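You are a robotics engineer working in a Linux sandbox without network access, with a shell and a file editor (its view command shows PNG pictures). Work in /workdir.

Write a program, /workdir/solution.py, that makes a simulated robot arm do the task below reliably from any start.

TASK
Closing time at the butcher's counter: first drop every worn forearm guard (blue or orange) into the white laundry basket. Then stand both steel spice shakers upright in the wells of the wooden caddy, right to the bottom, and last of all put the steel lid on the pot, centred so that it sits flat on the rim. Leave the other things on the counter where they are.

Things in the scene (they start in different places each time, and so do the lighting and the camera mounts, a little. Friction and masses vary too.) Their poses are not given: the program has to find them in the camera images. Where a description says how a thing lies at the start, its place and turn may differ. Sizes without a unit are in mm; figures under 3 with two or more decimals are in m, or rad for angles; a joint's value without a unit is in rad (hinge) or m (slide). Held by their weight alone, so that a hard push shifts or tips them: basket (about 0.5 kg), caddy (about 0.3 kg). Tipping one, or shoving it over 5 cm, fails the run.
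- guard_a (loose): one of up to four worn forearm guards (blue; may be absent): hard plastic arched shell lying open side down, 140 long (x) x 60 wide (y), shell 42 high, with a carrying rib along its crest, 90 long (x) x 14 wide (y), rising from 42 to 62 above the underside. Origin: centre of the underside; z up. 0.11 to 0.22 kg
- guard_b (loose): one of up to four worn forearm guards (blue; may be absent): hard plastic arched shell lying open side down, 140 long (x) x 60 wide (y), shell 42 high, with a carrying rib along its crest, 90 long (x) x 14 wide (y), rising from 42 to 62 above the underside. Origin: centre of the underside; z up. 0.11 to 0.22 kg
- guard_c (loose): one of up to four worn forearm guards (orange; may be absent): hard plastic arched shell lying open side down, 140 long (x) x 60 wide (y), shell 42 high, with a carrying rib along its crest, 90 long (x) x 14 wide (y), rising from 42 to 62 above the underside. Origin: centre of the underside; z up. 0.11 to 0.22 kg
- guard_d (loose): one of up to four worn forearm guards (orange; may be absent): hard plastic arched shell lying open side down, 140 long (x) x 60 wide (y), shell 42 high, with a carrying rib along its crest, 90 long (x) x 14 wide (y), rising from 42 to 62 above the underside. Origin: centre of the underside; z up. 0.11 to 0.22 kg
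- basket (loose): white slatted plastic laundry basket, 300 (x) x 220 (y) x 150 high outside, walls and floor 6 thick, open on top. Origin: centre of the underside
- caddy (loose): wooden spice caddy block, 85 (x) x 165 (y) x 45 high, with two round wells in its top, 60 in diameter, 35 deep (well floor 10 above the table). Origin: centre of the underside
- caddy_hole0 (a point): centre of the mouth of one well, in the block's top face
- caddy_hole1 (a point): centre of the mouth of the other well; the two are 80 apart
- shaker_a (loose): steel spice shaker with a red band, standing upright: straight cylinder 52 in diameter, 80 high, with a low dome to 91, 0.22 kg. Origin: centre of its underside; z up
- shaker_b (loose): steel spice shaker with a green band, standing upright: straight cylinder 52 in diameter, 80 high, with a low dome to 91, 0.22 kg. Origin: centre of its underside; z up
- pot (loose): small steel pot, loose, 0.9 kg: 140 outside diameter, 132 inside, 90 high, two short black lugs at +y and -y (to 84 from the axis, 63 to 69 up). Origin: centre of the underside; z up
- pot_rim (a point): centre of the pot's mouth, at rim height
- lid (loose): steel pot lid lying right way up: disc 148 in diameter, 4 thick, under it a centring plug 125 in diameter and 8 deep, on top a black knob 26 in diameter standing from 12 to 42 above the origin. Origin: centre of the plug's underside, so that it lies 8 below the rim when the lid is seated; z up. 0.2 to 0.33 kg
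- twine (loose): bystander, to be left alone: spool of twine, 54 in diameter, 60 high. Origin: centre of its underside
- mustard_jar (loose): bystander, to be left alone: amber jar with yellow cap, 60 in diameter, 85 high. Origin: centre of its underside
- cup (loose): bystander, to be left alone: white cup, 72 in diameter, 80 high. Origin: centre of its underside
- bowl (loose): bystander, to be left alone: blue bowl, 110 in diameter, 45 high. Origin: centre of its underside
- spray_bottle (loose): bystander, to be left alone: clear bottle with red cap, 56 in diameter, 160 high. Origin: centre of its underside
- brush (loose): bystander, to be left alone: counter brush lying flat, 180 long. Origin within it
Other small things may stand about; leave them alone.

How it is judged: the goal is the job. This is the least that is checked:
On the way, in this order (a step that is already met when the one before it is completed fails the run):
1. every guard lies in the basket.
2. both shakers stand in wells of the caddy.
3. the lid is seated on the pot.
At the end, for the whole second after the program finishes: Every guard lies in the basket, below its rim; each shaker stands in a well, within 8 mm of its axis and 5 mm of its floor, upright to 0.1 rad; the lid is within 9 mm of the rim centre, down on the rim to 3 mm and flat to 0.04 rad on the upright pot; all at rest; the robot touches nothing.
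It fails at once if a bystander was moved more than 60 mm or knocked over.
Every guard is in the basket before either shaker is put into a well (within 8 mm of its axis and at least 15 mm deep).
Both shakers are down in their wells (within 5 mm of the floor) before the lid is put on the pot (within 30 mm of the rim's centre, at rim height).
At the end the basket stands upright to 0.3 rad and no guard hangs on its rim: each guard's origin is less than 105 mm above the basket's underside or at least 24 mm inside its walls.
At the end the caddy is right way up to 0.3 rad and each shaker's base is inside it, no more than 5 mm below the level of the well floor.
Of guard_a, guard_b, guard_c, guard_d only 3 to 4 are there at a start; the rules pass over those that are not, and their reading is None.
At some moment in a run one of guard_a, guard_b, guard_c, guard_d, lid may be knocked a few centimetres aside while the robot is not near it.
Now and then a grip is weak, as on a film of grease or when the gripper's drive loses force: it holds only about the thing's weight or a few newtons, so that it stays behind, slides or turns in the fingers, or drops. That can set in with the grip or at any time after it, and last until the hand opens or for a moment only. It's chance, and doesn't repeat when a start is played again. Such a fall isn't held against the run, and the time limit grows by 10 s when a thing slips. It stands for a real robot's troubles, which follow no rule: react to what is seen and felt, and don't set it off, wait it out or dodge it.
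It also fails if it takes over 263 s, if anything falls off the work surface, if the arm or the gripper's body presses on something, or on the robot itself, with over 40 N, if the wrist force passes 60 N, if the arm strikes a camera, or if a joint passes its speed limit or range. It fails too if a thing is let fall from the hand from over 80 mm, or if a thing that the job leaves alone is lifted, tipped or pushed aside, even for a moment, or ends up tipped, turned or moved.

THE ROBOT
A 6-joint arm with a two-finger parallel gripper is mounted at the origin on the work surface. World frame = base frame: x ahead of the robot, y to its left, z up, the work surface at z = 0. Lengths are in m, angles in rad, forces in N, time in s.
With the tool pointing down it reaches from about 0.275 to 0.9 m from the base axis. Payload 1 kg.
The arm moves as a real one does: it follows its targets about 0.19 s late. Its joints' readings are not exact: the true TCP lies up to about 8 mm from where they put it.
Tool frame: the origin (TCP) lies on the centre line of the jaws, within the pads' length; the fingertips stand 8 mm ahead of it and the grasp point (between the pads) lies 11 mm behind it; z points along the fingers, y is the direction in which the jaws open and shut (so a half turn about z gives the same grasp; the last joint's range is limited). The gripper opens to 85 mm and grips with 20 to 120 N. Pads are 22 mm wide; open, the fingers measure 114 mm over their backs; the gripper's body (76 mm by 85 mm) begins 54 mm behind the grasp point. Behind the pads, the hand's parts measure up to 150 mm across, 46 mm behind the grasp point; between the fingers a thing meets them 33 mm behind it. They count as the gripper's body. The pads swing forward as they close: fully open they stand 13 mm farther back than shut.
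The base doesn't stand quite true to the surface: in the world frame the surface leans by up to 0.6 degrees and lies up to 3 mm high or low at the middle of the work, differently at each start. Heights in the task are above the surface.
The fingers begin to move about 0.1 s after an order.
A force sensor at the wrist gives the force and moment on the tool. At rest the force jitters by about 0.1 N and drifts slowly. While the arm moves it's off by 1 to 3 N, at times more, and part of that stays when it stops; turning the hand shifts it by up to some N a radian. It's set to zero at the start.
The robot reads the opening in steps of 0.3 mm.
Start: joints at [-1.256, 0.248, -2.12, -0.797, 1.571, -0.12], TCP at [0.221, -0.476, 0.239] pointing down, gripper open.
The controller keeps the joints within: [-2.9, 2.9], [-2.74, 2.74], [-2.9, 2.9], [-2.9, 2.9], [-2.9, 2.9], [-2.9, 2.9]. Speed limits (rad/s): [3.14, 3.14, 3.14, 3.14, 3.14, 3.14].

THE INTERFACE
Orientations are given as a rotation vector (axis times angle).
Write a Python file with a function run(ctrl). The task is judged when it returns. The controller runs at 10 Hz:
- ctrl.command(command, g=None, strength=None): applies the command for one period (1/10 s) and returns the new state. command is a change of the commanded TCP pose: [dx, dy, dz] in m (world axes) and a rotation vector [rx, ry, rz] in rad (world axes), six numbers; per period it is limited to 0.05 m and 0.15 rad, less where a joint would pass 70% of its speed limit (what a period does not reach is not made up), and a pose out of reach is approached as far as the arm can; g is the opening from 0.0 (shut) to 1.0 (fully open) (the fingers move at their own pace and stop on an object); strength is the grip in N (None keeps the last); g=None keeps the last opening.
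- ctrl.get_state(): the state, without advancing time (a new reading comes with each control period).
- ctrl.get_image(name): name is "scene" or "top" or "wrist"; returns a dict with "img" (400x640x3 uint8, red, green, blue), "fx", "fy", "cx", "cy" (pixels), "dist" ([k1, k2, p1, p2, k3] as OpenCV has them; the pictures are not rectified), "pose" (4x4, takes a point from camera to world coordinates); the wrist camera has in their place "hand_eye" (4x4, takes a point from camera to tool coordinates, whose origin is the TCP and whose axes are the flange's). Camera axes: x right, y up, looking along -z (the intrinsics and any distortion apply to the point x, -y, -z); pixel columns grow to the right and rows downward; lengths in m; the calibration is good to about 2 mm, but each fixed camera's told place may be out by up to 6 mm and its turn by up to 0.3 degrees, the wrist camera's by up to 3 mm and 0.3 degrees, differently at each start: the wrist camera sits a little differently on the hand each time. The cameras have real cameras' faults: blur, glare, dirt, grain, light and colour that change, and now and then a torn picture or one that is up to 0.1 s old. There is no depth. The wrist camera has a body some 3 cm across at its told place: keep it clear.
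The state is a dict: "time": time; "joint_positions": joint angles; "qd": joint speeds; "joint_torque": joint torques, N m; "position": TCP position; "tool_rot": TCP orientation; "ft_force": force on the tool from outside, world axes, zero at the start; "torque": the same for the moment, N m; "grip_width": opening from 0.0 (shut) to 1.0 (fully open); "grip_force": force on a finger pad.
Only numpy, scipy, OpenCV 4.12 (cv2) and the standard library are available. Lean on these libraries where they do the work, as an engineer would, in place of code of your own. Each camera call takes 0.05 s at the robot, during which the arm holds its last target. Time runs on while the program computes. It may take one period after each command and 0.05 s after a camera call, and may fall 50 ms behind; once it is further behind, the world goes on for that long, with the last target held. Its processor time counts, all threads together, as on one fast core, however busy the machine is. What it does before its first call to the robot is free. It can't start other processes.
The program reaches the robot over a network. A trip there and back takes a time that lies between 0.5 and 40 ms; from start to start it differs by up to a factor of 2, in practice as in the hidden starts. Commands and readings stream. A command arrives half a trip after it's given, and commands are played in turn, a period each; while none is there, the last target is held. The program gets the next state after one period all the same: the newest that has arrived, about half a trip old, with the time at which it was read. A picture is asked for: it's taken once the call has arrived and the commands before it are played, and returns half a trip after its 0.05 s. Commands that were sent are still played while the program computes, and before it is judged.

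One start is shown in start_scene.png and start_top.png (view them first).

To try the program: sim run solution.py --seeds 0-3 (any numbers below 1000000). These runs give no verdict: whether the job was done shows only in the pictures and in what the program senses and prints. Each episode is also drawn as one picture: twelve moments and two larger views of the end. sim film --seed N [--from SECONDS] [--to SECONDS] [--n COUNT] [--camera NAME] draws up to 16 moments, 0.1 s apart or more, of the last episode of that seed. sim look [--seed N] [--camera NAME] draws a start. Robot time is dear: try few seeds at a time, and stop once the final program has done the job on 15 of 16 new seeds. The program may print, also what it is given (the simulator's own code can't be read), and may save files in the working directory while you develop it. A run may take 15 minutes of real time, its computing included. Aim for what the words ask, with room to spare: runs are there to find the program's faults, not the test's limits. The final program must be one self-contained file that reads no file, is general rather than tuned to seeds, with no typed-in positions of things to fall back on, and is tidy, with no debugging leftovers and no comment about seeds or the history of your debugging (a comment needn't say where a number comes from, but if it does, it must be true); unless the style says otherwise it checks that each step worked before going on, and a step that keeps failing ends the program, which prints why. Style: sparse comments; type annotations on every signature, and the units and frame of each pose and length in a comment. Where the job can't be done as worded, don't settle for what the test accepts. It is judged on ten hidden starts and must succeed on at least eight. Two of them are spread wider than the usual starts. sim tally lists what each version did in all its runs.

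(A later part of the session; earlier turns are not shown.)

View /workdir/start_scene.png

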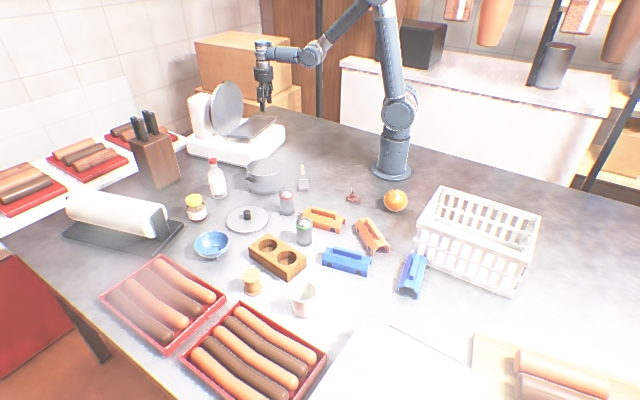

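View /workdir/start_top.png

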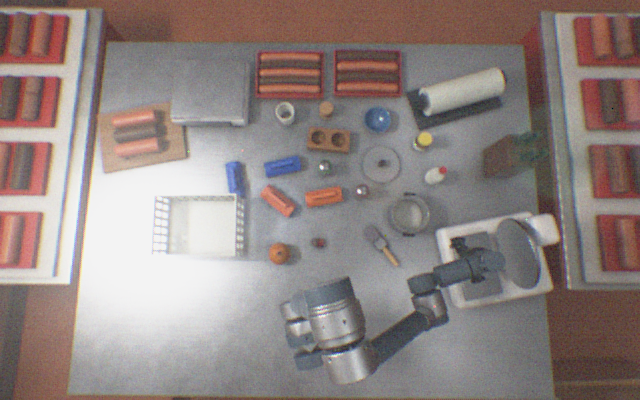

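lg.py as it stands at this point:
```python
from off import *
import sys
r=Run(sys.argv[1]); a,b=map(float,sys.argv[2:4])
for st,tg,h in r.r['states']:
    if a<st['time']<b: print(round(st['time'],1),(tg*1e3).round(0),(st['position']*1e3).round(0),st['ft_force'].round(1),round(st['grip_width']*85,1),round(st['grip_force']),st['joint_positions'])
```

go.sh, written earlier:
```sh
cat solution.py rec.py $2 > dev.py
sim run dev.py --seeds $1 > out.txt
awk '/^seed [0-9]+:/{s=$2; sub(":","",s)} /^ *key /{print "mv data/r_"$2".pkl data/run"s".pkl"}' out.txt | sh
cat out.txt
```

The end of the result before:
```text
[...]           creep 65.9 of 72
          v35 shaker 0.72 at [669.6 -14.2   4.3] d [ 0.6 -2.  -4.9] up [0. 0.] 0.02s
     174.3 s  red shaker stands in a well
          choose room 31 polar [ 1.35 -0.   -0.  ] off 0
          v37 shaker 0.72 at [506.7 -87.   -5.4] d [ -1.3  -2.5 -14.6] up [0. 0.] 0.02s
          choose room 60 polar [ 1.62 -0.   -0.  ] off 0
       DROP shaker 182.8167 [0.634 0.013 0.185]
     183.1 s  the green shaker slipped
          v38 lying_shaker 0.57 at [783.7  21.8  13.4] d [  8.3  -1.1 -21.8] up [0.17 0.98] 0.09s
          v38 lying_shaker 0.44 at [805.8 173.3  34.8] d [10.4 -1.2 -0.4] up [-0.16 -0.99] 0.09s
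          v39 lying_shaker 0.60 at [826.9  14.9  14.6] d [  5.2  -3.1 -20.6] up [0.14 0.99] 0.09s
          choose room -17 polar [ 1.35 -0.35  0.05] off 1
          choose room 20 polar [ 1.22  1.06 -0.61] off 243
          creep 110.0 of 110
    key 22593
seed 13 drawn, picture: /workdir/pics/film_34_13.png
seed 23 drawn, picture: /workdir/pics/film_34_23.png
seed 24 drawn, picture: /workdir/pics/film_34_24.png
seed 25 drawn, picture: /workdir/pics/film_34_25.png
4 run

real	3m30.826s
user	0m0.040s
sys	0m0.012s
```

```bash
cd /workdir && cat solution.py
```

```bash
cd /workdir && ls; ls pics | tail -20; cat go.sh; cat off.py; sim tally | tail -30
```

```text
"""Closing time: guards into the basket, shakers into the caddy, lid onto the pot.

Lengths are in m, angles in rad, forces in N. A pose is a 4x4 matrix that takes points from a
thing's own frame to the world frame, unless a comment names another frame.

A survey with the wrist camera finds things roughly. Each is then measured from close above by
fitting a model of its edges, put in its place under force guard, and looked at again.
"""
from __future__ import annotations

from collections.abc import Callable, Iterator, Sequence
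from dataclasses import dataclass
from functools import cached_property
from itertools import chain, product
from typing import Any

import cv2
import numpy as np
from scipy.ndimage import maximum_filter
from scipy.spatial.transform import Rotation

Array = np.ndarray
Vector = Sequence[float] | Array
Model = Callable[[Array], Array]  # eye position -> visible edges, both in the thing's frame

PERIOD = 0.1  # s
FULL_OPENING = 0.085  # m
GRIP_FORCE = 60.0  # N
SAFE_HEIGHT = 0.2  # m, TCP above the surface: clears the tallest loose thing
WIDE_HEIGHT = 0.4  # m, TCP above the surface when looking for a thing that has gone astray
TWIST_RANGE = (-2.6, 2.35)  # rad, tool yaw less its bearing: keeps the last joint within range
TRIES = 4
BANDS = {"red shaker": "red", "green shaker": "green"}

# m, in each thing's own frame
BASKET_HALF, BASKET_HEIGHT, BASKET_WALL = np.array([0.15, 0.11]), 0.15, 0.006
SLOTS = (0.034, -0.034, -0.104, 0.104)  # x of guards lying side by side in the basket
GUARD_HALF, GUARD_HEIGHT, CREST, RIB_HALF = np.array([0.07, 0.03]), 0.062, 0.042, (0.044, 0.007)
ARCH = np.array([(-0.03, 0), (-0.03, 0.025), (-0.014, CREST),
                 (0.014, CREST), (0.03, 0.025), (0.03, 0)])  # y, z
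RIB = np.array([(-0.0065, CREST), (-0.0065, GUARD_HEIGHT),
                (0.0065, GUARD_HEIGHT), (0.0065, CREST)])  # y, z
TUMBLES = (2.11, -2.11, np.pi / 2, -np.pi / 2, np.pi)  # rad about x: how a fallen guard can rest
CADDY_HALF, CADDY_HEIGHT, WELL_FLOOR = np.array([0.0425, 0.0825]), 0.045, 0.01
WELLS = (0.04, -0.04)  # y of the wells
SHAKER_RADIUS, SHAKER_HEIGHT, BAND_BOTTOM, BAND_TOP = 0.026, 0.091, 0.074, 0.079
POT_RADIUS, POT_HEIGHT, LUG_RADIUS = 0.07, 0.09, 0.084
LID_RADIUS, LID_TOP, PLUG_DEPTH, KNOB_RADIUS, KNOB_TOP = 0.074, 0.012, 0.008, 0.013, 0.042
ROUND_BYSTANDERS = ((0.036, 0.08), (0.028, 0.085), (0.027, 0.06), (0.055, 0.045))  # radius, height
BOTTLE_RADIUS, BOTTLE_HEIGHT = 0.028, 0.16

CAMERA_PLACE = np.array([0.08, -0.021, -0.135])  # m, tool frame, nominal
# m, fitted to the arm's own joint and TCP readings
SHOULDER_HEIGHT, UPPER_ARM, FOREARM = 0.2957, 0.4142, 0.3346
WRIST_OFFSET, WRIST_LINK, TOOL_LENGTH = 0.0629, 0.1859, 0.2188


class Failure(Exception):
    """A step has failed for good."""


class Slipped(Exception):
    """The held thing has left the fingers."""


# ---------------------------------------------------------------- geometry

def pose(position: Vector = (0, 0, 0), yaw: float = 0.0, lean: Vector = (0, 0)) -> Array:
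    """Pose at position (m), turned by yaw about z, then by the level rotation vector lean (rad)."""
    matrix = np.eye(4)
    matrix[:3, :3] = (Rotation.from_rotvec([*lean, 0]) * Rotation.from_euler("z", yaw)).as_matrix()
    matrix[:3, 3] = position
    return matrix


DOWN = pose(lean=(np.pi, 0))  # turns a z-up frame into a tool frame that points down


def shifted(frame: Array, offset: Vector) -> Array:
    """The pose moved by offset (m, world axes)."""
    return pose(offset) @ frame


def apply(frame: Array, points: Vector) -> Array:
    """Points (m) taken from a pose's own frame to its parent frame."""
    return np.asarray(points) @ frame[:3, :3].T + frame[:3, 3]


def yaw_of(frame: Array) -> float:
    return float(np.arctan2(frame[1, 0], frame[0, 0]))


def azimuth_of(frame: Array) -> float:
    """Bearing (rad) of a pose from the robot's base."""
    return float(np.arctan2(frame[1, 3], frame[0, 3]))


def wrap(angle: float) -> float:
    return (angle + np.pi) % (2 * np.pi) - np.pi


def apart(a: Array, b: Array) -> float:
    """Level distance (m) between two poses."""
    return float(np.linalg.norm(a[:2, 3] - b[:2, 3]))


def to_polar(tool: Array) -> Array:
    """Tool pose as azimuth (rad), radius (m), z (m), twist from radial (rad), lean (2, rad)."""
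    x, y, z = tool[:3, 3]
    axis = np.cross([0, 0, -1], tool[:3, 2])[:2]
    lean = axis / np.sinc(np.arccos(np.clip(-tool[2, 2], -1, 1)) / np.pi)
    azimuth = azimuth_of(tool)
    twist = wrap(yaw_of(pose(lean=-lean) @ tool) - azimuth)
    return np.array([azimuth, np.hypot(x, y), z, twist, *lean])


def from_polar(polar: Vector) -> Array:
    """The inverse of to_polar."""
    azimuth, radius, z, twist, *lean = polar
    position = (radius * np.cos(azimuth), radius * np.sin(azimuth), z)
    return pose(position, azimuth + twist, lean) @ DOWN


def between(start: Array, goal: Array, shares: Array) -> list[Array]:
    """Tool poses on the way from start to goal, swinging round the base."""
    a, b = to_polar(start), to_polar(goal)
    return [from_polar(a + share * (b - a)) for share in shares]


def wrist_link(tool: Array) -> Array:
    """Points (m, world) along the link from the fourth joint to the fifth, at a tool pose."""
    fifth = apply(tool, (0, 0, -TOOL_LENGTH))
    bearing = np.arctan2(fifth[1], fifth[0]) - np.arcsin(WRIST_OFFSET / np.hypot(*fifth[:2]))
    along = np.cross(tool[:3, 2], (-np.sin(bearing), np.cos(bearing), 0))
    return fifth + np.outer(np.linspace(-WRIST_LINK, 0, 4), along / np.linalg.norm(along))


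def reachable(tool: Array) -> bool:
    """Whether a tool pose keeps the joints within range and the wrist off the surface."""
    if np.hypot(*apply(tool, (0, 0, -TOOL_LENGTH))[:2]) < 2 * WRIST_OFFSET:
        return False
    fourth, *_, fifth = wrist_link(tool)
    link = (fifth - fourth) / WRIST_LINK
    out, out_fifth = (np.sqrt(max(p[:2] @ p[:2] - WRIST_OFFSET ** 2, 0)) for p in (fourth, fifth))
    up = fourth[2] - SHOULDER_HEIGHT
    bend = (out ** 2 + up ** 2 - UPPER_ARM ** 2 - FOREARM ** 2) / (2 * UPPER_ARM * FOREARM)
    elbow = np.arccos(np.clip(bend, -1, 1))
    forearm = np.arctan2(out, up) + np.arctan2(np.sin(elbow), FOREARM / UPPER_ARM + bend)
    pitch = np.arctan2(out_fifth - out, fifth[2] - fourth[2]) - forearm
    turn = np.arccos(np.clip(tool[:3, 0] @ link, -1, 1))
    return bool(0.2 < elbow < 2.85 and abs(pitch) < 2.75 and turn < 2.75 and fourth[2] > 0.1
                and TWIST_RANGE[0] <= to_polar(tool)[3] <= TWIST_RANGE[1])


def is_slanted(tool: Array) -> bool:
    return bool(tool[2, 2] > -0.995)


def hand_parts(opening: float) -> list[Array]:
    """Corners (m, tool frame) of the convex parts of both fingers at an opening (m)."""
    y = opening / 2
    back = 0.013 * (max(opening, 0) / FULL_OPENING) ** 2.5
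    outlines = (
        (0.011, [(y, 0.008), (y + 0.008, 0.008), (y, -0.032), (y + 0.015, -0.032)]),
        (0.014, [(y, -0.03), (y + 0.015, -0.028), (y + 0.033, -0.042), (y, -0.045)]),
        (0.014, [(y + 0.033, -0.042), (0.067, back - 0.085), (0.067, back - 0.1), (y, -0.045)]),
        (0.019, [(y + 0.002, -0.036), (y + 0.014, -0.036), (0.02, -0.09), (0.005, -0.09)]),
    )
    return [np.array([(x, side * b, c - back) for x in (-half, half) for b, c in outline])
            for side in (-1, 1) for half, outline in outlines]


def hand_points(opening: float) -> Array:
    """Points (m, tool frame) that cover the fingers, the gripper's body and the camera."""
    fingers = [((part[:, None] + part) / 2).reshape(-1, 3) for part in hand_parts(opening)]
    body = product((-0.038, 0, 0.038), (-0.043, 0, 0.043), np.arange(-0.065, -0.26, -0.03))
    camera = CAMERA_PLACE + 0.018 * np.array(list(product((-1, 0, 1), repeat=3)))
    return np.unique(np.vstack([*fingers, list(body), camera]), axis=0)


@dataclass
class Block:
    """An obstacle: a rectangle (half sizes) grown by radius, height tall; m, in its own frame."""
    frame: Array
    height: float
    radius: float = 0.0
    half: Vector = (0.0, 0.0)

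    def distance(self, points: Array) -> float:
        """Least distance (m) to points (m, world); negative if one is inside."""
        local = apply(np.linalg.inv(self.frame), points)
        over = np.abs(local[:, :2]) - self.half
        side = np.linalg.norm(np.maximum(over, 0), axis=1) + np.minimum(over.max(1), 0)
        return float(np.maximum(side - self.radius, local[:, 2] - self.height).min())


def clearance(tool: Array, points: Array, blocks: Sequence[Block]) -> float:
    """Free space (m) round points (m, tool frame) at a tool pose."""
    world = apply(tool, points)
    return min((block.distance(world) for block in blocks), default=1.0)


# ---------------------------------------------------------------- pictures

@dataclass
class Grid:
    """A level raster; low and high are its corners and step its pitch (m, world x and y)."""
    low: Array
    high: Array
    step: float

    @classmethod
    def around(cls, frame: Array, reach: float, step: float) -> Grid:
        """The square that extends reach (m) each way from a pose."""
        return cls(frame[:2, 3] - reach, frame[:2, 3] + reach, step)

    @property
    def size(self) -> tuple[int, int]:
        columns, rows = np.round((self.high - self.low) / self.step).astype(int) + 1
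        return int(columns), int(rows)

    def points(self, z: float) -> Array:
        """The cells as points (m, world) at height z."""
        columns, rows = np.meshgrid(*map(np.arange, self.size))
        xy = self.low + np.dstack([columns, rows]) * self.step
        return np.dstack([xy, np.full(rows.shape, z)])

    def offsets(self, reach: float) -> tuple[Array, Array]:
        """x and y (m) of the cells of a kernel."""
        cells = int(np.ceil(reach / self.step))
        axis = np.arange(-cells, cells + 1) * self.step
        return np.meshgrid(axis, axis)


COLOUR_AXES = {"red": (1, -2, 1), "green": (-1, 2, -1), "orange": (1, 0, -1), "blue": (-1, 0, 1)}
WORK_AREA = (np.array([0.1, -0.62]), np.array([0.98, 0.86]))  # m, world x and y


def ramp(x: Array, low: float, high: float) -> Array:
    return np.clip((x - low) / (high - low), 0, 1).astype(np.float32)


def edge_field(image: Array, sigma: float) -> Array:
    """Edges as double-angle vectors, their length (0 to 1) scaled by the local contrast."""
    smooth = cv2.GaussianBlur(image, (0, 0), sigma)
    gx = cv2.Sobel(smooth, -1, 1, 0, scale=1 / 8)
    gy = cv2.Sobel(smooth, -1, 0, 1, scale=1 / 8)
    mean = np.full((1, 3), 1 / 3, np.float32)
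    xx, yy, xy = (cv2.transform(term, mean) for term in (gx * gx, gy * gy, gx * gy))
    energy = xx + yy
    scale = 1 / np.sqrt((energy + 1e-9) * (energy + 2 * cv2.blur(energy, (9, 9)) + 0.012 ** 2))
    return np.dstack([(xx - yy) * scale, 2 * xy * scale])


class View:
    """The median of three pictures, rectified and white-balanced, and where it was taken from."""

    def __init__(self, shots: Sequence[dict], camera: Array, hidden: Sequence[Array] = ()) -> None:
        # camera: its pose; hidden: corners (m, world) of convex things that block the view
        shot = shots[0]
        a, b, c = (s["img"] for s in shots)
        median = np.maximum(np.minimum(a, b), np.minimum(np.maximum(a, b), c))
        lens = np.array([[shot["fx"], 0, shot["cx"]], [0, shot["fy"], shot["cy"]], [0, 0, 1]])
        image = cv2.undistort(median, lens, np.asarray(shot["dist"])).astype(np.float32)
        self.eye = camera[:3, 3]  # m, world
        self.projection = lens @ np.linalg.inv(camera @ DOWN)[:3]
        self.valid = np.zeros(image.shape[:2], np.float32)
        self.valid[5:-5, 7:-7] = 1
        for corners in hidden:
            hull = cv2.convexHull(self.project(corners).astype(np.int32))
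            cv2.fillConvexPoly(self.valid, hull, 0)
            cv2.polylines(self.valid, [hull], True, 0, 8)
        sample = image[::6, ::6][self.valid[::6, ::6] > 0] + 1
        grey = sample[(sample.max(1) < 235) & (sample.min(1) > 0.6 * sample.max(1))]
        if len(grey) < 50:
            grey = sample
        tint = np.median(grey / grey.mean(1, keepdims=True), axis=0)
        self.log = np.log(image * (110 / np.median(grey) / tint) + 12).astype(np.float32)

    def project(self, points: Array) -> Array:
        """Pixels of points (m, world)."""
        q = points @ self.projection[:, :3].T + self.projection[:, 3]
        return (q[..., :2] / np.maximum(q[..., 2:], 1e-3)).astype(np.float32)

    def plan(self, image: Array, grid: Grid, z: float) -> Array:
        """The image laid onto the level plane at height z (m, world)."""
        cells = [[grid.step, 0, grid.low[0]], [0, grid.step, grid.low[1]], [0, 0, z], [0, 0, 1]]
        return cv2.warpPerspective(image, self.projection @ cells, grid.size,
                                   flags=cv2.INTER_LINEAR | cv2.WARP_INVERSE_MAP)

    @cached_property
    def colours(self) -> dict[str, Array]:
        r, g, b = cv2.split(cv2.GaussianBlur(self.log, (0, 0), 0.7))
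        return {
            "red": ramp(r - g - 1.5 * np.abs(g - b), 0.03, 0.25),
            "green": ramp(g - np.maximum(r, b), 0.02, 0.15),
            "orange": ramp(r - b, 0.2, 0.5) * ramp(r - g, 0.1, 0.25),
            "blue": ramp(b - r, 0.2, 0.5) * ramp(b - g, 0.1, 0.3),
            "dark": -np.maximum(r, np.maximum(g, b)),
        }

    @cached_property
    def edges(self) -> Array:
        return edge_field(self.log, 1.0) * self.valid[..., None]

    def outline(self, colour: str) -> Array:
        """Edges as vectors (length 0 to 1) that point towards more of a colour."""
        mix = np.array([COLOUR_AXES[colour]], np.float32)
        amount = cv2.GaussianBlur(cv2.transform(self.log, mix), (0, 0), 1.2)
        gx, gy = (cv2.Sobel(amount, -1, *order, scale=1 / 8) for order in ((1, 0), (0, 1)))
        energy = gx * gx + gy * gy
        scale = self.valid / np.sqrt(energy + 2 * cv2.blur(energy, (9, 9)) + 0.025 ** 2)
        return np.dstack([gx * scale, gy * scale])


# ---------------------------------------------------------------- finding things roughly
# The spot_ functions return poses, best first, of things on a surface at height z (m, world).

def correlate(image: Array, kernel: Array) -> Array:
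    return cv2.filter2D(image, -1, kernel.astype(np.float32), borderType=cv2.BORDER_CONSTANT)


def contrast(inside: Array, outside: Array) -> Array:
    return inside / inside.sum() - outside / outside.sum()


def pool(scores: Sequence[Array], weights: Sequence[Array]) -> Array:
    """Weighted mean of several views' scores, which may disagree by a cell or two."""
    slack = np.ones((5, 5), np.uint8)
    return sum(cv2.dilate(s, slack) + s for s in scores) / 2 / (sum(weights) + 0.3)


def ring_map(views: Sequence[View], grid: Grid, radius: float, z: float) -> Array:
    """How much a level circle of this radius (m) at height z (m, world) is centred on each cell."""
    x, y = grid.offsets(radius + 0.005)
    ring = np.exp(-0.5 * ((np.hypot(x, y) - radius) / 0.0015) ** 2)
< truncated lines 337-1071 >
...s shifted in the hand, the way is felt from above the rim.
        """
        arm, basket = self.arm, self.things["basket"].frame
        for index in np.argsort(np.maximum(self.cover, 0.15), kind="stable"):
            # Beside a wall the hand leans inward, to keep the knuckles clear of the rim.
            lean = -0.25 * np.sign(SLOTS[index]) * (abs(SLOTS[index]) > 0.05)
            place = (SLOTS[index], 0, BASKET_WALL + 0.01 + GUARD_HALF[1] * abs(lean))
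            tools = [guard_resting(basket @ pose(place, yaw, (0, lean)), roll) @ np.linalg.inv(held)
                     for yaw in (np.pi / 2, -np.pi / 2)]
            twist = to_polar(arm.target)[3]
            release = min(filter(reachable, tools), default=None,
                          key=lambda tool: abs(to_polar(tool)[3] - twist))
            if release is None:
                continue
            above = shifted(release, (0, 0, BASKET_HEIGHT + 0.025))
            arm.rise(above[2, 3])
            if not arm.arrive(above):
                continue
            now = self.in_hand(guard_model, held, 0.006)
            as_planned = now is not None and np.abs(now - held).max() < 0.005
            brisk = as_planned and not wary and self.cover[index] <= 0.15
            margin = GUARD_HEIGHT if brisk else BASKET_HEIGHT
            arm.move(shifted(release, (0, 0, margin)))
            arm.settle(0.03)
            short = margin - arm.creep([(margin, 0.033)], 4.0)
            if short < 0.06:
                arm.work_fingers(min(arm.opening + 0.02, FULL_OPENING))
                self.cover[index] += 1
                arm.rise(self.surface + SAFE_HEIGHT + 0.02)
                if wary or short > 0.015:
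                    self.inspect_basket()
                return
        raise Failure("the guard finds no room in the basket")

    # -- round things: shakers and lid

    def round_grasp(self, centre: Array, opening: float, but: Sequence[str], yaw: float) -> Array:
        """A roomy tool pose down the z axis of centre, jaws level, as near to yaw as may be."""
        turns = yaw - yaw_of(centre) + np.arange(36) * np.pi / 18
        tools = [centre @ pose(yaw=turn) @ DOWN for turn in turns]
        level = [tool for tool in tools if abs(tool[2, 1]) < 0.1]
        return level[self.choose(level, opening, self.obstacles(*but), tools[0])]

    def carry(self, name: str, held: Array, goal: Array) -> None:
        """Carry a round thing (pose held, tool frame) to a tool pose, no higher than is needed."""
        arm = self.arm
        sag = -0.012  # m, in case it slides down in the fingers
        underside = apply(held, circle(self.things[name].radius, sag, count=24)[:, 0])
        points = np.vstack([hand_points(arm.opening), underside])
        start, blocks = arm.target, self.obstacles(name)
        lowest = max(goal[2, 3], start[2, 3] + 0.02)
        for z in lowest + np.arange(0, 0.2, 0.015):
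            ends = [shifted(end, (0, 0, z - end[2, 3])) for end in (start, goal)]
            path = between(*ends, np.linspace(0, 1, 25))
            if min(clearance(tool, points, blocks) for tool in path) > 0.016:
                break
        arm.rise(z)
        if not (arm.arrive(ends[1]) and arm.arrive(goal)):
            raise Failure(f"cannot reach the place for the {name}")

    def insert(self, goal: Array, depth: float) -> bool:
        """Feel the way down to a tool pose at which the held thing is seated depth (m) deep."""
        arm = self.arm
        for aside in ((0, 0), (0.004, 0), (-0.004, 0), (0, 0.004), (0, -0.004)):
            standoff = arm.target[2, 3] - goal[2, 3] - depth
            arm.move(shifted(goal, (*aside, depth + standoff)))
            arm.settle(0.01)
            covered = arm.creep([(standoff - 0.005, 0.025), (0.011, 0.014),
                                 (depth - 0.011, 0.025), (0.012, 0.012)])
            if covered > standoff + min(depth / 2, 0.007):
                return True
            arm.rise(arm.target[2, 3] + 0.006)
        return False

    def set_down(self, name: str, held: Array, tool: Array, opening: float) -> None:
        """Put the held thing (pose in the tool frame) down at a tool pose; open to opening (m)."""
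        self.carry(name, held, shifted(tool, (0, 0, 0.035)))
        self.arm.creep([(0.043, 0.02)])
        self.arm.work_fingers(opening)

    def transfer(self, name: str, height: float, width: float, release: Array, depth: float,
                 model: Model | None = None) -> None:
        """Grip a round thing width (m) across, the TCP height (m) above its origin, and seat it.

        release is the tool pose at which it would sit in its seat, which is depth (m) deep.
        Given a model, the thing is measured again in the hand.
        Afterwards the thing's pose is a guess at where it has ended up.
        """
        thing, opening = self.things[name], width + 0.018
        grip = pose((0, 0, height))
        grasp = self.round_grasp(thing.frame @ grip, opening, [name], yaw_of(release))
        held = np.linalg.inv(grasp) @ thing.frame
        seat = release[:3, 3] - (0, 0, height)
        try:
            if not self.pick(grasp, opening, width - 0.007, width + 0.005, self.obstacles(name)):
                self.note(f"no firm grip on the {name}")
                return
            self.carry(name, held, shifted(release, (0, 0, depth + 0.03)))
            now = self.in_hand(model, held, 0.018) if model else None
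            goal = release if now is None else shifted(release, seat - (release @ now)[:3, 3])
            if self.insert(goal, depth):
                self.arm.work_fingers(opening)
                thing.frame = pose(seat)
            else:
                self.note(f"the {name} does not go in: setting it down")
                spot = self.free_spot(name, thing.frame)
                self.set_down(name, held, spot @ grip @ pose(yaw=yaw_of(grasp)) @ DOWN, opening)
                thing.frame = spot
        except Slipped:
            self.note(f"the {name} slipped")
            thing.frame = self.below_hand()

    def free_spot(self, name: str, near: Array) -> Array:
        """A pose on the surface, close to near, with room for a round thing."""
        grid = Grid.around(near, 0.16, 0.02)
        cells = grid.points(self.surface)
        radius = np.linalg.norm(cells, axis=2)
        blocks, needed = self.obstacles(name), self.things[name].radius + 0.03

        def merit(point: Array) -> float:
            room = min(block.distance(point[None]) for block in blocks)
            return min(room, needed) - 0.1 * np.linalg.norm(point - near[:3, 3])
        return pose(max(cells[(radius > 0.38) & (radius < 0.72)], key=merit, default=near[:3, 3]))

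    def track(self, name: str, yaw: float, height: float,
              find: Callable[[View, Grid], Array | None]) -> None:
        """Measure a thing from height (m), where it is thought to be or else wherever it turns up.

        find gives its pose if a view shows it within a grid.
        """
        thing = self.things[name]

        def look(guess: Array, tcp_height: float, attempt: int) -> Array | None:
            view = self.hover(apply(guess, (0, 0, thing.height / 2)), yaw, tcp_height, attempt)
            return find(view, Grid.around(guess, 0.7 * tcp_height, 0.002))

        def guesses() -> Iterator[Array | None]:
            yield look(thing.frame, WIDE_HEIGHT, 1)
            for view in self.survey():
                yield find(view, Grid.around(pose(view.eye), 0.34, 0.0025))

        found = look(thing.frame, height, 0)
        if found is None or apart(found, thing.frame) > 0.035:
            leads = (guess for guess in chain([found], guesses()) if guess is not None)
            looks = (look(guess, height, attempt) for guess in leads for attempt in range(3))
            found = next((close for close in looks if close is not None), None)
        if found is None:
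            raise Failure(f"cannot find the {name}")
        thing.frame = found

    # -- shakers

    def locate_shaker(self, name: str, yaw: float) -> None:
        """Measure a shaker's pose, standing or lying, with the tool at yaw (rad, world)."""
        colour, z = BANDS[name], self.surface

        def find(view: View, grid: Grid) -> Array | None:
            for spot in spot_shaker([view], grid, colour, z + 0.015):
                found, score = fit(view, shaker_model, spot, 0.008, 0.036, colour=colour)
                if score > 0.42:
                    return found
            fits = [fit(view, lying_shaker_model, spot, 0.008, 0.024, 0.12)
                    for spot in spot_lying_shaker([view], grid, colour, z + 0.015)]
            found, score = max(fits, key=lambda result: result[1], default=(None, 0))
            return found if score > 0.42 else None
        self.track(name, yaw, SAFE_HEIGHT, find)

    def set_upright(self, name: str) -> None:
        """Grip a lying shaker with the hand at a slant, swing it upright and stand it down."""
        arm, thing, opening = self.arm, self.things[name], 2 * SHAKER_RADIUS + 0.022
        heading = np.arctan2(thing.frame[1, 2], thing.frame[0, 2])
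        middle = pose(apply(thing.frame, (0, 0, 0.058)), heading)
        grasps = [middle @ pose(lean=(0, slant)) @ pose((0, 0, -0.003), flip) @ DOWN
                  for slant in (np.pi / 4, np.pi / 6, np.pi / 9) for flip in (0, np.pi)]
        blocks = self.obstacles(name)
        grasp = grasps[self.choose(grasps, opening, blocks, grasps[0])]
        held, spot = np.linalg.inv(grasp) @ thing.frame, self.free_spot(name, thing.frame)
        tools = [spot @ pose(yaw=turn) @ np.linalg.inv(held) for turn in np.arange(24) * np.pi / 12]
        lifted = shifted(grasp, (0, 0, 0.13))
        swings = [between(lifted, shifted(t, (0, 0, 0.11)), np.linspace(0, 1, 8)) for t in tools]
        tools = [t for t, swing in zip(tools, swings) if all(map(reachable, swing))] or tools
        tool = tools[self.choose(tools, opening, blocks, grasp)]
        try:
            if not self.pick(grasp, opening, 0.044, 0.058, blocks):
                self.note(f"no firm grip on the lying {name}")
                return
            arm.move(lifted)
            if not arm.arrive(shifted(tool, (0, 0, 0.11))):
                raise Failure(f"cannot swing the {name} upright")
            arm.move(shifted(tool, (0, 0, 0.025)))
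            arm.settle(0.02)
            arm.creep([(0.035, 0.018)])
            arm.work_fingers(opening)
            arm.move(arm.target @ pose((0, 0, -0.05)))
            thing.frame = spot
        except Slipped:
            self.note(f"the {name} slipped")
            thing.frame = self.below_hand()

    def well_of(self, name: str) -> float | None:
        """y (m, caddy frame) of the free well at whose bottom a shaker stands, if any."""
        shaker = np.linalg.inv(self.things["caddy"].frame) @ self.things[name].frame
        if shaker[2, 2] < 0.99 or shaker[2, 3] > WELL_FLOOR + 0.009:
            return None
        return next((y for y in self.free_wells if apart(shaker, pose((0, y, 0))) < 0.02), None)

    def stand_shaker(self, name: str, other: str) -> None:
        height, width = 0.056, 2 * SHAKER_RADIUS  # m: TCP above the shaker's base, and grip width
        caddy = self.things["caddy"].frame
        well = min(self.free_wells, key=lambda y: (
            apart(caddy @ pose((0, y, 0)), self.things[name].frame)
            - apart(caddy @ pose((0, y, 0)), self.things[other].frame)))
        seated = pose((0, well, WELL_FLOOR + height))
        yaw = yaw_of(self.round_grasp(caddy @ seated, width + 0.018, [name, "caddy"],
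                                      self.easy_yaw(caddy, np.pi / 2)))
        caddy, _ = self.examine("caddy", caddy_model, yaw, turn=0.08)
        for attempt in range(TRIES + 2):
            self.locate_shaker(name, yaw)
            taken = self.well_of(name)
            if taken is not None:
                self.free_wells.remove(taken)
                self.note(f"{name} stands in a well")
                return
            if attempt > TRIES:
                break
            if self.things[name].frame[2, 2] < 0.5:
                self.set_upright(name)
                continue
            if attempt:
                caddy, _ = self.examine("caddy", caddy_model, yaw, turn=0.16)
            release = pose((caddy @ seated)[:3, 3], yaw) @ DOWN
            self.transfer(name, height, width, release, CADDY_HEIGHT - WELL_FLOOR)
        raise Failure(f"the {name} does not go into a well")

    # -- lid

    def locate_lid(self, yaw: float) -> None:
        """Measure the lid's pose, flat or askew, with the tool at yaw (rad, world)."""
        levels = sorted((self.surface, self.surface + POT_HEIGHT - PLUG_DEPTH),
                        key=lambda z: abs(z - self.things["lid"].frame[2, 3]))

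        def find(view: View, grid: Grid) -> Array | None:
            fits = []
            for z in levels:
                spots = spot_lid([view], grid, z)
                fits += [fit(view, lid_model, spot, tilt=0.1) for spot in spots[:1]]
                if fits and fits[-1][1] > 0.48:
                    return fits[-1][0]
            z = float(np.mean(levels))
            fits += [fit(view, lid_model, knob, 0.006, 0.05, tilt=0.6)
                     for knob in peaks(knob_map([view], grid, z), grid, z, 0.2, 2)]
            found, score = max(fits, key=lambda result: result[1], default=(None, 0))
            return found if score > 0.4 else None
        self.track("lid", yaw, SAFE_HEIGHT + 0.03, find)
        lid = self.things["lid"]
        if np.linalg.norm(lid.frame[:2, 2]) < 0.05:  # less than a lid with its plug on the rim
            lid.frame = pose(lid.frame[:3, 3])

    def measure_seat(self, yaw: float) -> Array:
        """The pose of a lid that sits on the pot."""
        pot, _ = self.examine("pot", pot_model, yaw, SAFE_HEIGHT + 0.03, good=0.35)
        return shifted(pot, (0, 0, POT_HEIGHT - PLUG_DEPTH))

    def close_pot(self) -> None:
        height, width = 0.025, 2 * KNOB_RADIUS  # m: TCP above the lid's origin, and grip width
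        yaw = azimuth_of(self.things["pot"].frame)
        seat = self.measure_seat(yaw)
        for attempt in range(TRIES + 1):
            self.locate_lid(yaw)
            lid = self.things["lid"].frame
            if apart(lid, seat) < 0.005 and lid[2, 3] < seat[2, 3] + 0.004 and lid[2, 2] > 0.999:
                self.note("lid sits on the pot")
                return
            if attempt == TRIES:
                break
            if attempt and apart(lid, seat) > 0.12:
                seat = self.measure_seat(yaw)
            release = pose(seat[:3, 3] + (0, 0, height), yaw) @ DOWN
            self.transfer("lid", height, width, release, PLUG_DEPTH, lid_model)
        raise Failure("the lid does not sit on the pot")


def run(ctrl: Any) -> None:
    cv2.setNumThreads(1)
    try:
        Job(ctrl).run()
    except Failure as failure:
        print(f"stopped: {failure}")
```

```text
a.py
b.py
c.py
data
det.py
dev.py
ed.py
fit.py
go.sh
hook1.py
hook2.py
hook3.py
lg.py
looks
m1.png
m2.png
m3.png
mont.py
off.py
out.txt
out15.txt
pics
probe.py
rec.py
solution.py
start_scene.png
start_top.png
sumr.sh
t1.py
t2.py
t3.py
t4.py
vis.py
film_30_17.png
film_30_18.png
film_30_19.png
film_30_20.png
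film_30_21.png
film_30_22.png
film_34_13.png
film_34_23.png
film_34_24.png
film_34_25.png
film_9_10.png
film_9_11.png
film_9_12.png
film_9_5.png
film_9_6.png
film_9_7.png
film_9_8.png
film_9_9.png
look_1.png
look_2.png
cat solution.py rec.py $2 > dev.py
sim run dev.py --seeds $1 > out.txt
awk '/^seed [0-9]+:/{s=$2; sub(":","",s)} /^ *key /{print "mv data/r_"$2".pkl data/run"s".pkl"}' out.txt | sh
cat out.txt
import pickle,cv2,numpy as np,solution as S
from solution import *
np.set_printoptions(precision=2,suppress=True,linewidth=170)
cv2.setNumThreads(1)
class Run:
    def __init__(s,n): s.r=pickle.load(open(f'data/run{n}.pkl','rb')); s.c={}
    def v(s,i):
        if i not in s.c:
            d,cam,hid,st=s.r['views'][i]; v=View([d]*3,cam,hid); v.raw=d['img'][...,::-1]; v.st=st
            K=np.array([[d['fx'],0,d['cx']],[0,d['fy'],d['cy']],[0,0,1]]); v.raw=cv2.undistort(np.ascontiguousarray(v.raw),K,d['dist']); s.c[i]=v
        return s.c[i]
    def draw(s,i,fits=None,k=1):
        v=s.v(i); im=cv2.resize(v.raw,None,fx=k,fy=k)
        if fits is None: fits=[(getattr(S,f[1]),f[5]) for f in s.r['fits'] if f[0]==i and hasattr(S,f[1])]
        for m,T in fits:
            for p in v.project(apply(T,m(apply(np.linalg.inv(T),v.eye))[:,0])): cv2.circle(im,(round((p[0]+.5)*k-.5),round((p[1]+.5)*k-.5)),int(k>1),(0,255,255),-1)
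        cv2.putText(im,str(i),(5,20),0,.7,(0,255,0),2); return im
def sheet(ims,n=3,out='m1.png'):
    ims=list(ims)
    while len(ims)%n: ims.append(ims[0]*0)
    cv2.imwrite(out,np.vstack([np.hstack(ims[i:i+n]) for i in range(0,len(ims),n)]))
if __name__=='__main__':
    import sys
    r=Run(sys.argv[1]); sheet(r.draw(int(i)) for i in sys.argv[2:])
version 1, probe.py: 1 runs, on seeds 0; peak wrist force 2 N, highest fall 0 mm, largest shift of a thing to be left alone 0 mm
version 2, probe.py: 8 runs, on seeds 5-12; peak wrist force 2 N, highest fall 0 mm, largest shift of a thing to be left alone 0 mm
version 3, probe.py: 2 runs, on seeds 10-11; peak wrist force 60 N, highest fall 0 mm, largest shift of a thing to be left alone 0 mm
version 4, dev.py: 1 runs, on seeds 12; peak wrist force 12 N, highest fall 5 mm, largest shift of a thing to be left alone 0 mm
version 5, dev.py: 3 runs, on seeds 0-2; peak wrist force 14 N, highest fall 6 mm, largest shift of a thing to be left alone 0 mm
version 6, dev.py: 1 runs, on seeds 1; peak wrist force 9 N, highest fall 169 mm, largest shift of a thing to be left alone 0 mm
version 7, dev.py: 3 runs, on seeds 3-5; peak wrist force 44 N, highest fall 82 mm, largest shift of a thing to be left alone 2 mm
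version 8, dev.py: 3 runs, on seeds 4,13-14; peak wrist force 20 N, highest fall 79 mm, largest shift of a thing to be left alone 0 mm
version 9, dev.py: 8 runs, on seeds 15-22; peak wrist force 18 N, highest fall 8 mm, largest shift of a thing to be left alone 0 mm
version 10, dev.py: 4 runs, on seeds 13,23-25; peak wrist force 62 N, highest fall 88 mm, largest shift of a thing to be left alone 37 mm
The program as it stands hasn't run.
```

```bash
cd /workdir && sed -n 335,700p solution.py
```

```bash
cd /workdir && sed -n 700,1075p solution.py
```

```bash
cd /workdir && grep -n "" out.txt | sed -n 1,400p | grep -v "^.*fit " | tail -150; python3 lg.py 25 190 194
```

View /workdir/pics/film_34_23.png

```text
    x, y = grid.offsets(radius + 0.005)
    ring = np.exp(-0.5 * ((np.hypot(x, y) - radius) / 0.0015) ** 2)
    ring /= ring.sum()
    angle = 2 * np.arctan2(y, x)
    scores, weights = [], []
    for view in views:
        seen = view.plan(view.valid, grid, z)
        cos, sin = cv2.split(edge_field(view.plan(view.log, grid, z), 0.7))
        scores.append(correlate(cos * seen, ring * np.cos(angle))
                      + correlate(sin * seen, ring * np.sin(angle)))
        weights.append(correlate(seen, ring))
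    return pool(scores, weights)


def patch_map(views: Sequence[View], grid: Grid, colour: str, radii: Vector, z: float) -> Array:
    """How much a coloured annulus (radii in m) at height z (m, world) stands out at each cell."""
    distance = np.hypot(*grid.offsets(radii[1] + 0.016))
    inside = (distance >= radii[0]) & (distance <= radii[1])
    outside = (distance < radii[0] - 0.006) | (np.abs(distance - radii[1] - 0.011) < 0.005)
    kernel = contrast(inside, outside)
    scores, weights = [], []
    for view in views:
        weight = ramp(correlate(view.plan(view.valid, grid, z), np.abs(kernel) / 2), 0.7, 1.0)
        scores.append(correlate(view.plan(view.colours[colour], grid, z), kernel) * weight)
        weights.append(weight)
    return pool(scores, weights)


def colour_plan(views: Sequence[View], grid: Grid, colour: str, z: float) -> Array:
    """The share of a colour on the plane at height z (m, world); middling where no view reaches."""
    seen = [view.plan(view.valid, grid, z) for view in views]
    total = sum(view.plan(view.colours[colour], grid, z) * s for view, s in zip(views, seen))
    return (total + 0.4e-3) / (sum(seen) + 1e-3)


def best_turn(grid: Grid, reach: float, count: int,
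              score: Callable[[Array, Array, float], Array]) -> tuple[Array, Array]:
    """Best score and its yaw (rad) per cell; score gets a turned kernel's |x|, |y| (m) and yaw."""
    x, y = grid.offsets(reach)
    yaws = np.arange(count) * np.pi / count
    scores = [score(np.abs(x * np.cos(a) + y * np.sin(a)), np.abs(y * np.cos(a) - x * np.sin(a)), a)
              for a in yaws]
    return np.max(scores, axis=0), yaws[np.argmax(scores, axis=0)]


def bar_map(plan: Array, grid: Grid, half: Vector, margin: float) -> tuple[Array, Array]:
    """Score and yaw (rad) of a filled rectangle (half sizes, m) with an empty margin (m)."""
    def score(x: Array, y: Array, yaw: float) -> Array:
        over = np.maximum(x - half[0], y - half[1])
        return correlate(plan, contrast(over < 0, (over > 0.3 * margin) & (over < margin)))
    return best_turn(grid, float(np.hypot(*half)) + 1.5 * margin, 24, score)


def basket_map(views: Sequence[View], grid: Grid, z: float) -> tuple[Array, Array]:
    """Score and yaw (rad) of the basket's rim at height z (m, world)."""
    seen = [view.plan(view.valid, grid, z)[..., None] for view in views]
    total = sum(edge_field(view.plan(view.log, grid, z), 0.7) * s for view, s in zip(views, seen))
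    cos, sin = cv2.split(total / (sum(seen) + 0.3))

    def score(x: Array, y: Array, yaw: float) -> Array:
        over_x, over_y = x - BASKET_HALF[0], y - BASKET_HALF[1]
        rim = np.exp(-0.5 * ((np.maximum(over_x, over_y) + BASKET_WALL / 2) / 0.004) ** 2)
        along = cos * float(np.cos(2 * yaw)) + sin * float(np.sin(2 * yaw))
        return correlate(along, rim / rim.sum() * np.sign(over_x - over_y))
    return best_turn(grid, 0.2, 60, score)


def peaks(score: Array, grid: Grid, z: float, least: float, count: int = 1, gap: float = 0.05,
          yaws: Array | None = None) -> list[Array]:
    """Poses, at height z (m, world), of the best cells that lie gap (m) or more apart."""
    score, found = score.astype(np.float32), []
    for _ in range(count):
        _, best, _, cell = cv2.minMaxLoc(score)
        if best < least:
            break
        yaw = 0.0 if yaws is None else yaws[cell[::-1]]
        found.append(pose([*(grid.low + np.array(cell) * grid.step), z], yaw))
        cv2.circle(score, cell, round(gap / grid.step), -1, -1)
    return found


def in_reach(grid: Grid) -> Array:
    radius = np.linalg.norm(grid.points(0), axis=2)
    return (radius > 0.26) & (radius < 0.85)


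def spot_guards(views: Sequence[View], grid: Grid, colour: str, z: float,
                least: float = 0.55) -> list[Array]:
    plan = colour_plan(views, grid, colour, z + 0.025)
    score, yaws = bar_map(plan, grid, GUARD_HALF - 0.001, 0.021)
    return peaks(score * in_reach(grid), grid, z, least, 6, 0.07, yaws)


def spot_basket(views: Sequence[View], grid: Grid, z: float) -> list[Array]:
    score, yaws = basket_map(views, grid, z + BASKET_HEIGHT)
    return peaks(score * in_reach(grid), grid, z, 0.15, yaws=yaws)


def spot_shaker(views: Sequence[View], grid: Grid, colour: str, z: float) -> list[Array]:
    band = (SHAKER_RADIUS - 0.003, SHAKER_RADIUS + 0.001)
    score = patch_map(views, grid, colour, band, z + BAND_TOP)
    return peaks(score * in_reach(grid), grid, z, 0.12, 2)


def spot_lying_shaker(views: Sequence[View], grid: Grid, colour: str, z: float) -> list[Array]:
    """Poses, either way round, of a shaker whose band shows as a stripe."""
    plan = colour_plan(views, grid, colour, z + 1.7 * SHAKER_RADIUS)
    score, yaws = bar_map(plan, grid, (0.022, 0.0035), 0.014)
    lying = pose((0, 0, SHAKER_RADIUS), lean=(np.pi / 2, 0)) @ pose((0, 0, -BAND_BOTTOM - 0.0025))
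    stripes = peaks(score * in_reach(grid), grid, z, 0.2, 2, yaws=yaws)
    return [stripe @ pose(yaw=flip) @ lying for stripe in stripes for flip in (0, np.pi)]


def knob_map(views: Sequence[View], grid: Grid, z: float) -> Array:
    """How much each cell looks like the knob of a lid whose origin is at height z (m, world)."""
    return patch_map(views, grid, "dark", (0, KNOB_RADIUS - 0.002), z + KNOB_TOP)


def spot_lid(views: Sequence[View], grid: Grid, z: float) -> list[Array]:
    knob = np.clip(knob_map(views, grid, z), 0, 0.6)
    score = ring_map(views, grid, LID_RADIUS, z + LID_TOP) + 0.3 * knob
    return peaks(score * in_reach(grid), grid, z, 0.2, 3)


def spot_pot(views: Sequence[View], grid: Grid, z: float) -> list[Array]:
    bowl = cv2.blur(colour_plan(views, grid, "blue", z + 0.045), (round(0.07 / grid.step),) * 2)
    score = ring_map(views, grid, POT_RADIUS - 0.001, z + POT_HEIGHT) * (1 - bowl)
    return peaks(score * in_reach(grid), grid, z, 0.15, 4)


def spot_caddy(views: Sequence[View], grid: Grid, z: float) -> list[Array]:
    top = z + CADDY_HEIGHT
    wood = cv2.blur(colour_plan(views, grid, "orange", top), (round(0.07 / grid.step),) * 2)
    score = ring_map(views, grid, 0.03, top) * ramp(wood, -0.2, 0.4)
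    wells = peaks(score * in_reach(grid), grid, z, 0.15, 6)
    pairs = [(a[:3, 3], b[:3, 3]) for i, b in enumerate(wells) for a in wells[:i]
             if abs(apart(a, b) - 2 * WELLS[0]) < 0.009]
    return [pose((a + b) / 2, np.arctan2(a[0] - b[0], b[1] - a[1])) for a, b in pairs]


def spot_bystanders(views: Sequence[View], grid: Grid, z: float) -> list[Block]:
    caps = patch_map(views, grid, "red", (0, 0.012), z + BOTTLE_HEIGHT)
    blocks = [Block(at, BOTTLE_HEIGHT, BOTTLE_RADIUS) for at in peaks(caps, grid, z, 0.25)]
    for radius, height in ROUND_BYSTANDERS:
        score = ring_map(views, grid, radius - 0.001, z + height)
        blocks += [Block(at, height, radius + 0.002) for at in peaks(score, grid, z, 0.3, 5)]
    return blocks


# ---------------------------------------------------------------- measuring poses
# Edges are arrays (n, 2, 3) of a point and a direction. They, the eye, and all sizes and gaps
# that describe them are in m, in the thing's own frame.

def circle(radius: float, z: float, y: float = 0.0, count: int = 72) -> Array:
    angle = np.arange(count) * 2 * np.pi / count
    cos, sin, one = np.cos(angle), np.sin(angle), np.ones(count)
    return np.stack([np.c_[radius * cos, y + radius * sin, z * one], np.c_[-sin, cos, 0 * one]], 1)


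def polyline(corners: Sequence[Vector], gap: float) -> Array:
    edges = []
    for a, b in zip(np.array(corners[:-1]), np.array(corners[1:])):
        length = np.linalg.norm(b - a)
        count = max(2, round(length / gap))
        points = a + (np.arange(count)[:, None] + 0.5) / count * (b - a)
        edges.append(np.stack([points, np.tile((b - a) / length, (count, 1))], 1))
    return np.concatenate(edges)


def rectangle(half: Vector, z: float, gap: float) -> Array:
    x, y = half
    return polyline([(x, y, z), (-x, y, z), (-x, -y, z), (x, -y, z), (x, y, z)], gap)


def facing(ring: Array, eye: Array) -> Array:
    """Which edges of a circle lie on the side of its cylinder that the eye sees."""
    outward = np.c_[ring[:, 1, 1], -ring[:, 1, 0]]
    return np.sum(outward * (eye[:2] - ring[:, 0, :2]), axis=1) > 0


def unblocked(point: Array, eye: Array) -> bool:
    """Whether the eye sees a point of the guard's cross-section (both y, z)."""
    starts, ends = np.vstack([ARCH[:-1], RIB[:-1]]), np.vstack([ARCH[1:], RIB[1:]])
    systems = np.stack(np.broadcast_arrays(eye - point, starts - ends), axis=2)
    along_ray, along_wall = (np.linalg.pinv(systems) @ (starts - point)[..., None])[..., 0].T
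    return not np.any((along_ray > 0.005) & (along_wall > 0) & (along_wall < 1))


def guard_model(eye: Array) -> Array:
    edges = []
    for section, corners, x in ((ARCH, ARCH, GUARD_HALF[0]), (RIB, RIB[1:3], RIB_HALF[0])):
        edges += [polyline([(-x, *corner), (x, *corner)], 0.005)
                  for corner in corners if unblocked(corner, eye[1:])]
        edges += [polyline([(end, *a), (end, *b)], 0.002)
                  for a, b in zip(section, section[1:]) for end in (-x, x)
                  if unblocked((a + b) / 2, eye[1:])]
    return np.concatenate(edges)


def guard_resting(place: Array, roll: float) -> Array:
    """The pose of a guard rolled (rad) about its length and resting centred on the pose place."""
    rolled = pose(lean=(roll, 0))
    corners = apply(rolled, np.insert(np.vstack([ARCH, RIB]), 0, 0, axis=1))
    middle = (corners[:len(ARCH), 1].max() + corners[:len(ARCH), 1].min()) / 2
    return place @ shifted(rolled, (0, -middle, -corners[:, 2].min()))


def basket_model(eye: Array) -> Array:
    return np.concatenate([rectangle(half, BASKET_HEIGHT, 0.008)
                           for half in (BASKET_HALF, BASKET_HALF - BASKET_WALL)])


def caddy_model(eye: Array) -> Array:
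    mouths = [circle(0.03, CADDY_HEIGHT, y) for y in WELLS]
    return np.concatenate([*mouths, rectangle(CADDY_HALF, CADDY_HEIGHT, 0.005)])


def shaker_model(eye: Array) -> Array:
    top, bottom = circle(0.0264, BAND_TOP), circle(0.0264, BAND_BOTTOM)
    inner = circle(0.0242, BAND_TOP)
    near = facing(top, eye)
    return np.concatenate([top[~near], bottom[near], inner[facing(inner, 8 * eye)] * [[1], [-1]]])


def lying_shaker_model(eye: Array) -> Array:
    rings = [circle(SHAKER_RADIUS, z, count=60) for z in (0, BAND_BOTTOM, BAND_TOP)]
    graze = np.arccos(SHAKER_RADIUS / np.linalg.norm(eye[:2]))
    sides = [SHAKER_RADIUS * np.array([np.cos(a), np.sin(a)])
             for a in np.arctan2(eye[1], eye[0]) + np.array([-graze, graze])]
    lines = [polyline([(*side, 0), (*side, BAND_BOTTOM)], 0.002) for side in sides]
    return np.concatenate([*(ring[facing(ring, eye)] for ring in rings), *lines])


def pot_model(eye: Array) -> Array:
    radii = np.linspace(0.0658, 0.0697, 4)  # the rounded rim shows edges all across its width
    return np.concatenate([circle(radius, POT_HEIGHT, count=120) for radius in radii])


def lid_model(eye: Array) -> Array:
    return np.concatenate([circle(0.0732, LID_TOP, count=120), circle(0.0126, KNOB_TOP, count=24)])


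def fit(view: View, model: Model, guess: Array, span: float = 0.01, depth: float = 0.012,
        turn: float = 0.0, tilt: float = 0.0, colour: str = "") -> tuple[Array, float]:
    """The pose at which the model's edges best match the view's, and the match (0 to 1).

    The search reaches span (m) sideways, depth (m) up and down the line of sight, turn (rad)
    about the vertical and tilt (rad) about level axes from the guess. If a colour is given, only
    edges that have it on their left count.
    """
    fine = view.outline(colour) if colour else view.edges
    edges = model(apply(np.linalg.inv(guess), view.eye))
    points, directions = apply(guess, edges[:, 0]), edges[:, 1] @ guess[:3, :3].T
    centre = np.array([*points[:, :2].mean(0), points[:, 2].max()])
    offsets = points - centre
    sight = np.eye(3)
    sight[2] = (view.eye - centre) / (view.eye - centre)[2]

    def match(field: Array, moves: Array, every: int = 1) -> Array:
        turned = Rotation.from_rotvec(moves[:, 3:]).as_matrix().transpose(0, 2, 1)
        moved = offsets[::every] @ turned + (centre + moves[:, :3] @ sight)[:, None]
        pixels = view.project(moved)
        dx, dy = cv2.split(view.project(moved + 1e-3 * directions[::every] @ turned) - pixels)
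        cos, sin = cv2.split(cv2.remap(field, pixels, None, cv2.INTER_LINEAR))
        if colour:
            return np.mean((cos * dy - sin * dx) / np.hypot(dx, dy), 1)
        return np.mean((cos * (dy * dy - dx * dx) - 2 * sin * dx * dy) / (dx * dx + dy * dy), 1)

    steps = np.array([0.002, 0.002, 0.006, 0.1, 0.1, 0.04])
    counts = np.ceil(np.array([span, span, depth, tilt, tilt, turn]) / steps - 1e-6).astype(int)
    moves = (np.indices(2 * counts + 1).reshape(6, -1).T - counts) * steps
    coarse = cv2.GaussianBlur(fine, (0, 0), 1.5)
    scores = np.concatenate([match(coarse, part, 3)
                             for part in np.array_split(moves, len(moves) // 4000 + 1)])
    table = scores.reshape(2 * counts + 1)
    summits = np.flatnonzero(table == maximum_filter(table, size=(3, 3, 1, 1, 1, 3)))
    starts = moves[summits[np.argsort(-scores[summits])[:8]]]
    nudges = np.array(list(product(*((-1, 0, 1) if n else (0,) for n in counts)))) * steps / 2
    results = []
    for move in starts:
        for size in (1, 1, 0.5, 0.5, 0.25, 0.25, 0.12, 0.12):
            scores = match(fine, move + size * nudges)
            move = move + size * nudges[np.argmax(scores)]
        results.append((scores.max(), move))
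    score, move = max(results, key=lambda result: result[0])
    change = pose(centre + move[:3] @ sight)
    change[:3, :3] = Rotation.from_rotvec(move[3:]).as_matrix()
    found = change @ shifted(guess, -centre)
    seen = cv2.remap(view.valid, view.project(apply(found, edges[:, 0]))[None], None, 0).mean()
    return found, float(score / max(seen, 0.6))


def by_match(views: Sequence[View], model: Model, spots: Sequence[Array],
             colour: str = "") -> list[Array]:
    """Rough poses, sorted by how well the model matches in the views nearest to each."""
    def match(spot: Array) -> float:
        nearest = sorted(views, key=lambda view: np.linalg.norm(view.eye - spot[:3, 3]))[:2]
        return max(fit(view, model, spot, colour=colour)[1] for view in nearest)
    return sorted(spots, key=match, reverse=True)


# ---------------------------------------------------------------- the arm

class Arm:
    """Motion, gripping and picture taking. Poses are those of the TCP as the joints read."""

    def __init__(self, ctrl: Any) -> None:
        self.ctrl = ctrl
        self.state = ctrl.get_state()
        self.target = self.tool
        self.held_width: float | None = None  # m
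        self.camera_offset = np.zeros(3)  # m, tool frame: correction of the told hand-eye place

    @property
    def tool(self) -> Array:
        frame = pose(self.state["position"])
        frame[:3, :3] = Rotation.from_rotvec(self.state["tool_rot"]).as_matrix()
        return frame

    @property
    def opening(self) -> float:
        return self.state["grip_width"] * FULL_OPENING  # m

    def step(self, target: Array | None = None, opening: float | None = None) -> None:
        """One period towards a target pose and an opening (m)."""
        target = self.target if target is None else target
        turn = Rotation.from_matrix(target[:3, :3] @ self.target[:3, :3].T).as_rotvec()
        share = None if opening is None else opening / FULL_OPENING
        self.state = self.ctrl.command([*(target - self.target)[:3, 3], *turn], share, GRIP_FORCE)
        self.target = target
        if self.held_width is not None and self.opening < 0.4 * self.held_width:
            self.held_width = None
            raise Slipped

    def settle(self, speed: float = 0.004) -> None:
        """Wait until no joint turns faster than speed (rad/s)."""
        for period in range(20):
            self.step()
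            if period >= 2 and np.abs(self.state["qd"]).max() < speed:
                return

    def move(self, goal: Array, opening: float | None = None) -> None:
        """Move smoothly to a pose through free space."""
        distance = sum(np.linalg.norm(np.diff(
            [p[:3, 3] for p in between(self.target, goal, np.linspace(0, 1, 5))], axis=0), axis=1))
        change = to_polar(goal) - to_polar(self.target)
        angle = max(abs(change[3]), abs(change[3] + change[0])) + np.linalg.norm(change[4:])
        duration = max(distance / 0.27, np.sqrt(4.5 * distance), angle / 0.9, np.sqrt(angle))  # s
        time = np.linspace(0, 1, int(duration / PERIOD) + 2)[1:]
        for target in between(self.target, goal, time * time * (3 - 2 * time)):
            self.step(target, opening)

    def arrive(self, goal: Array, opening: float | None = None) -> bool:
        """Come to rest at a pose, making up for what the controller leaves out; True if there."""
        for _ in range(3):
            self.move(goal, opening)
            self.settle(0.008)
            error = np.abs(self.tool - goal)
            if error[:3, 3].max() < 0.0015 and error.max() < 0.005:
                return True
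            self.settle(0.001)
            self.target = self.tool
        return False

    def rise(self, z: float) -> None:
        """Go straight up to height z (m, world), if below it."""
```

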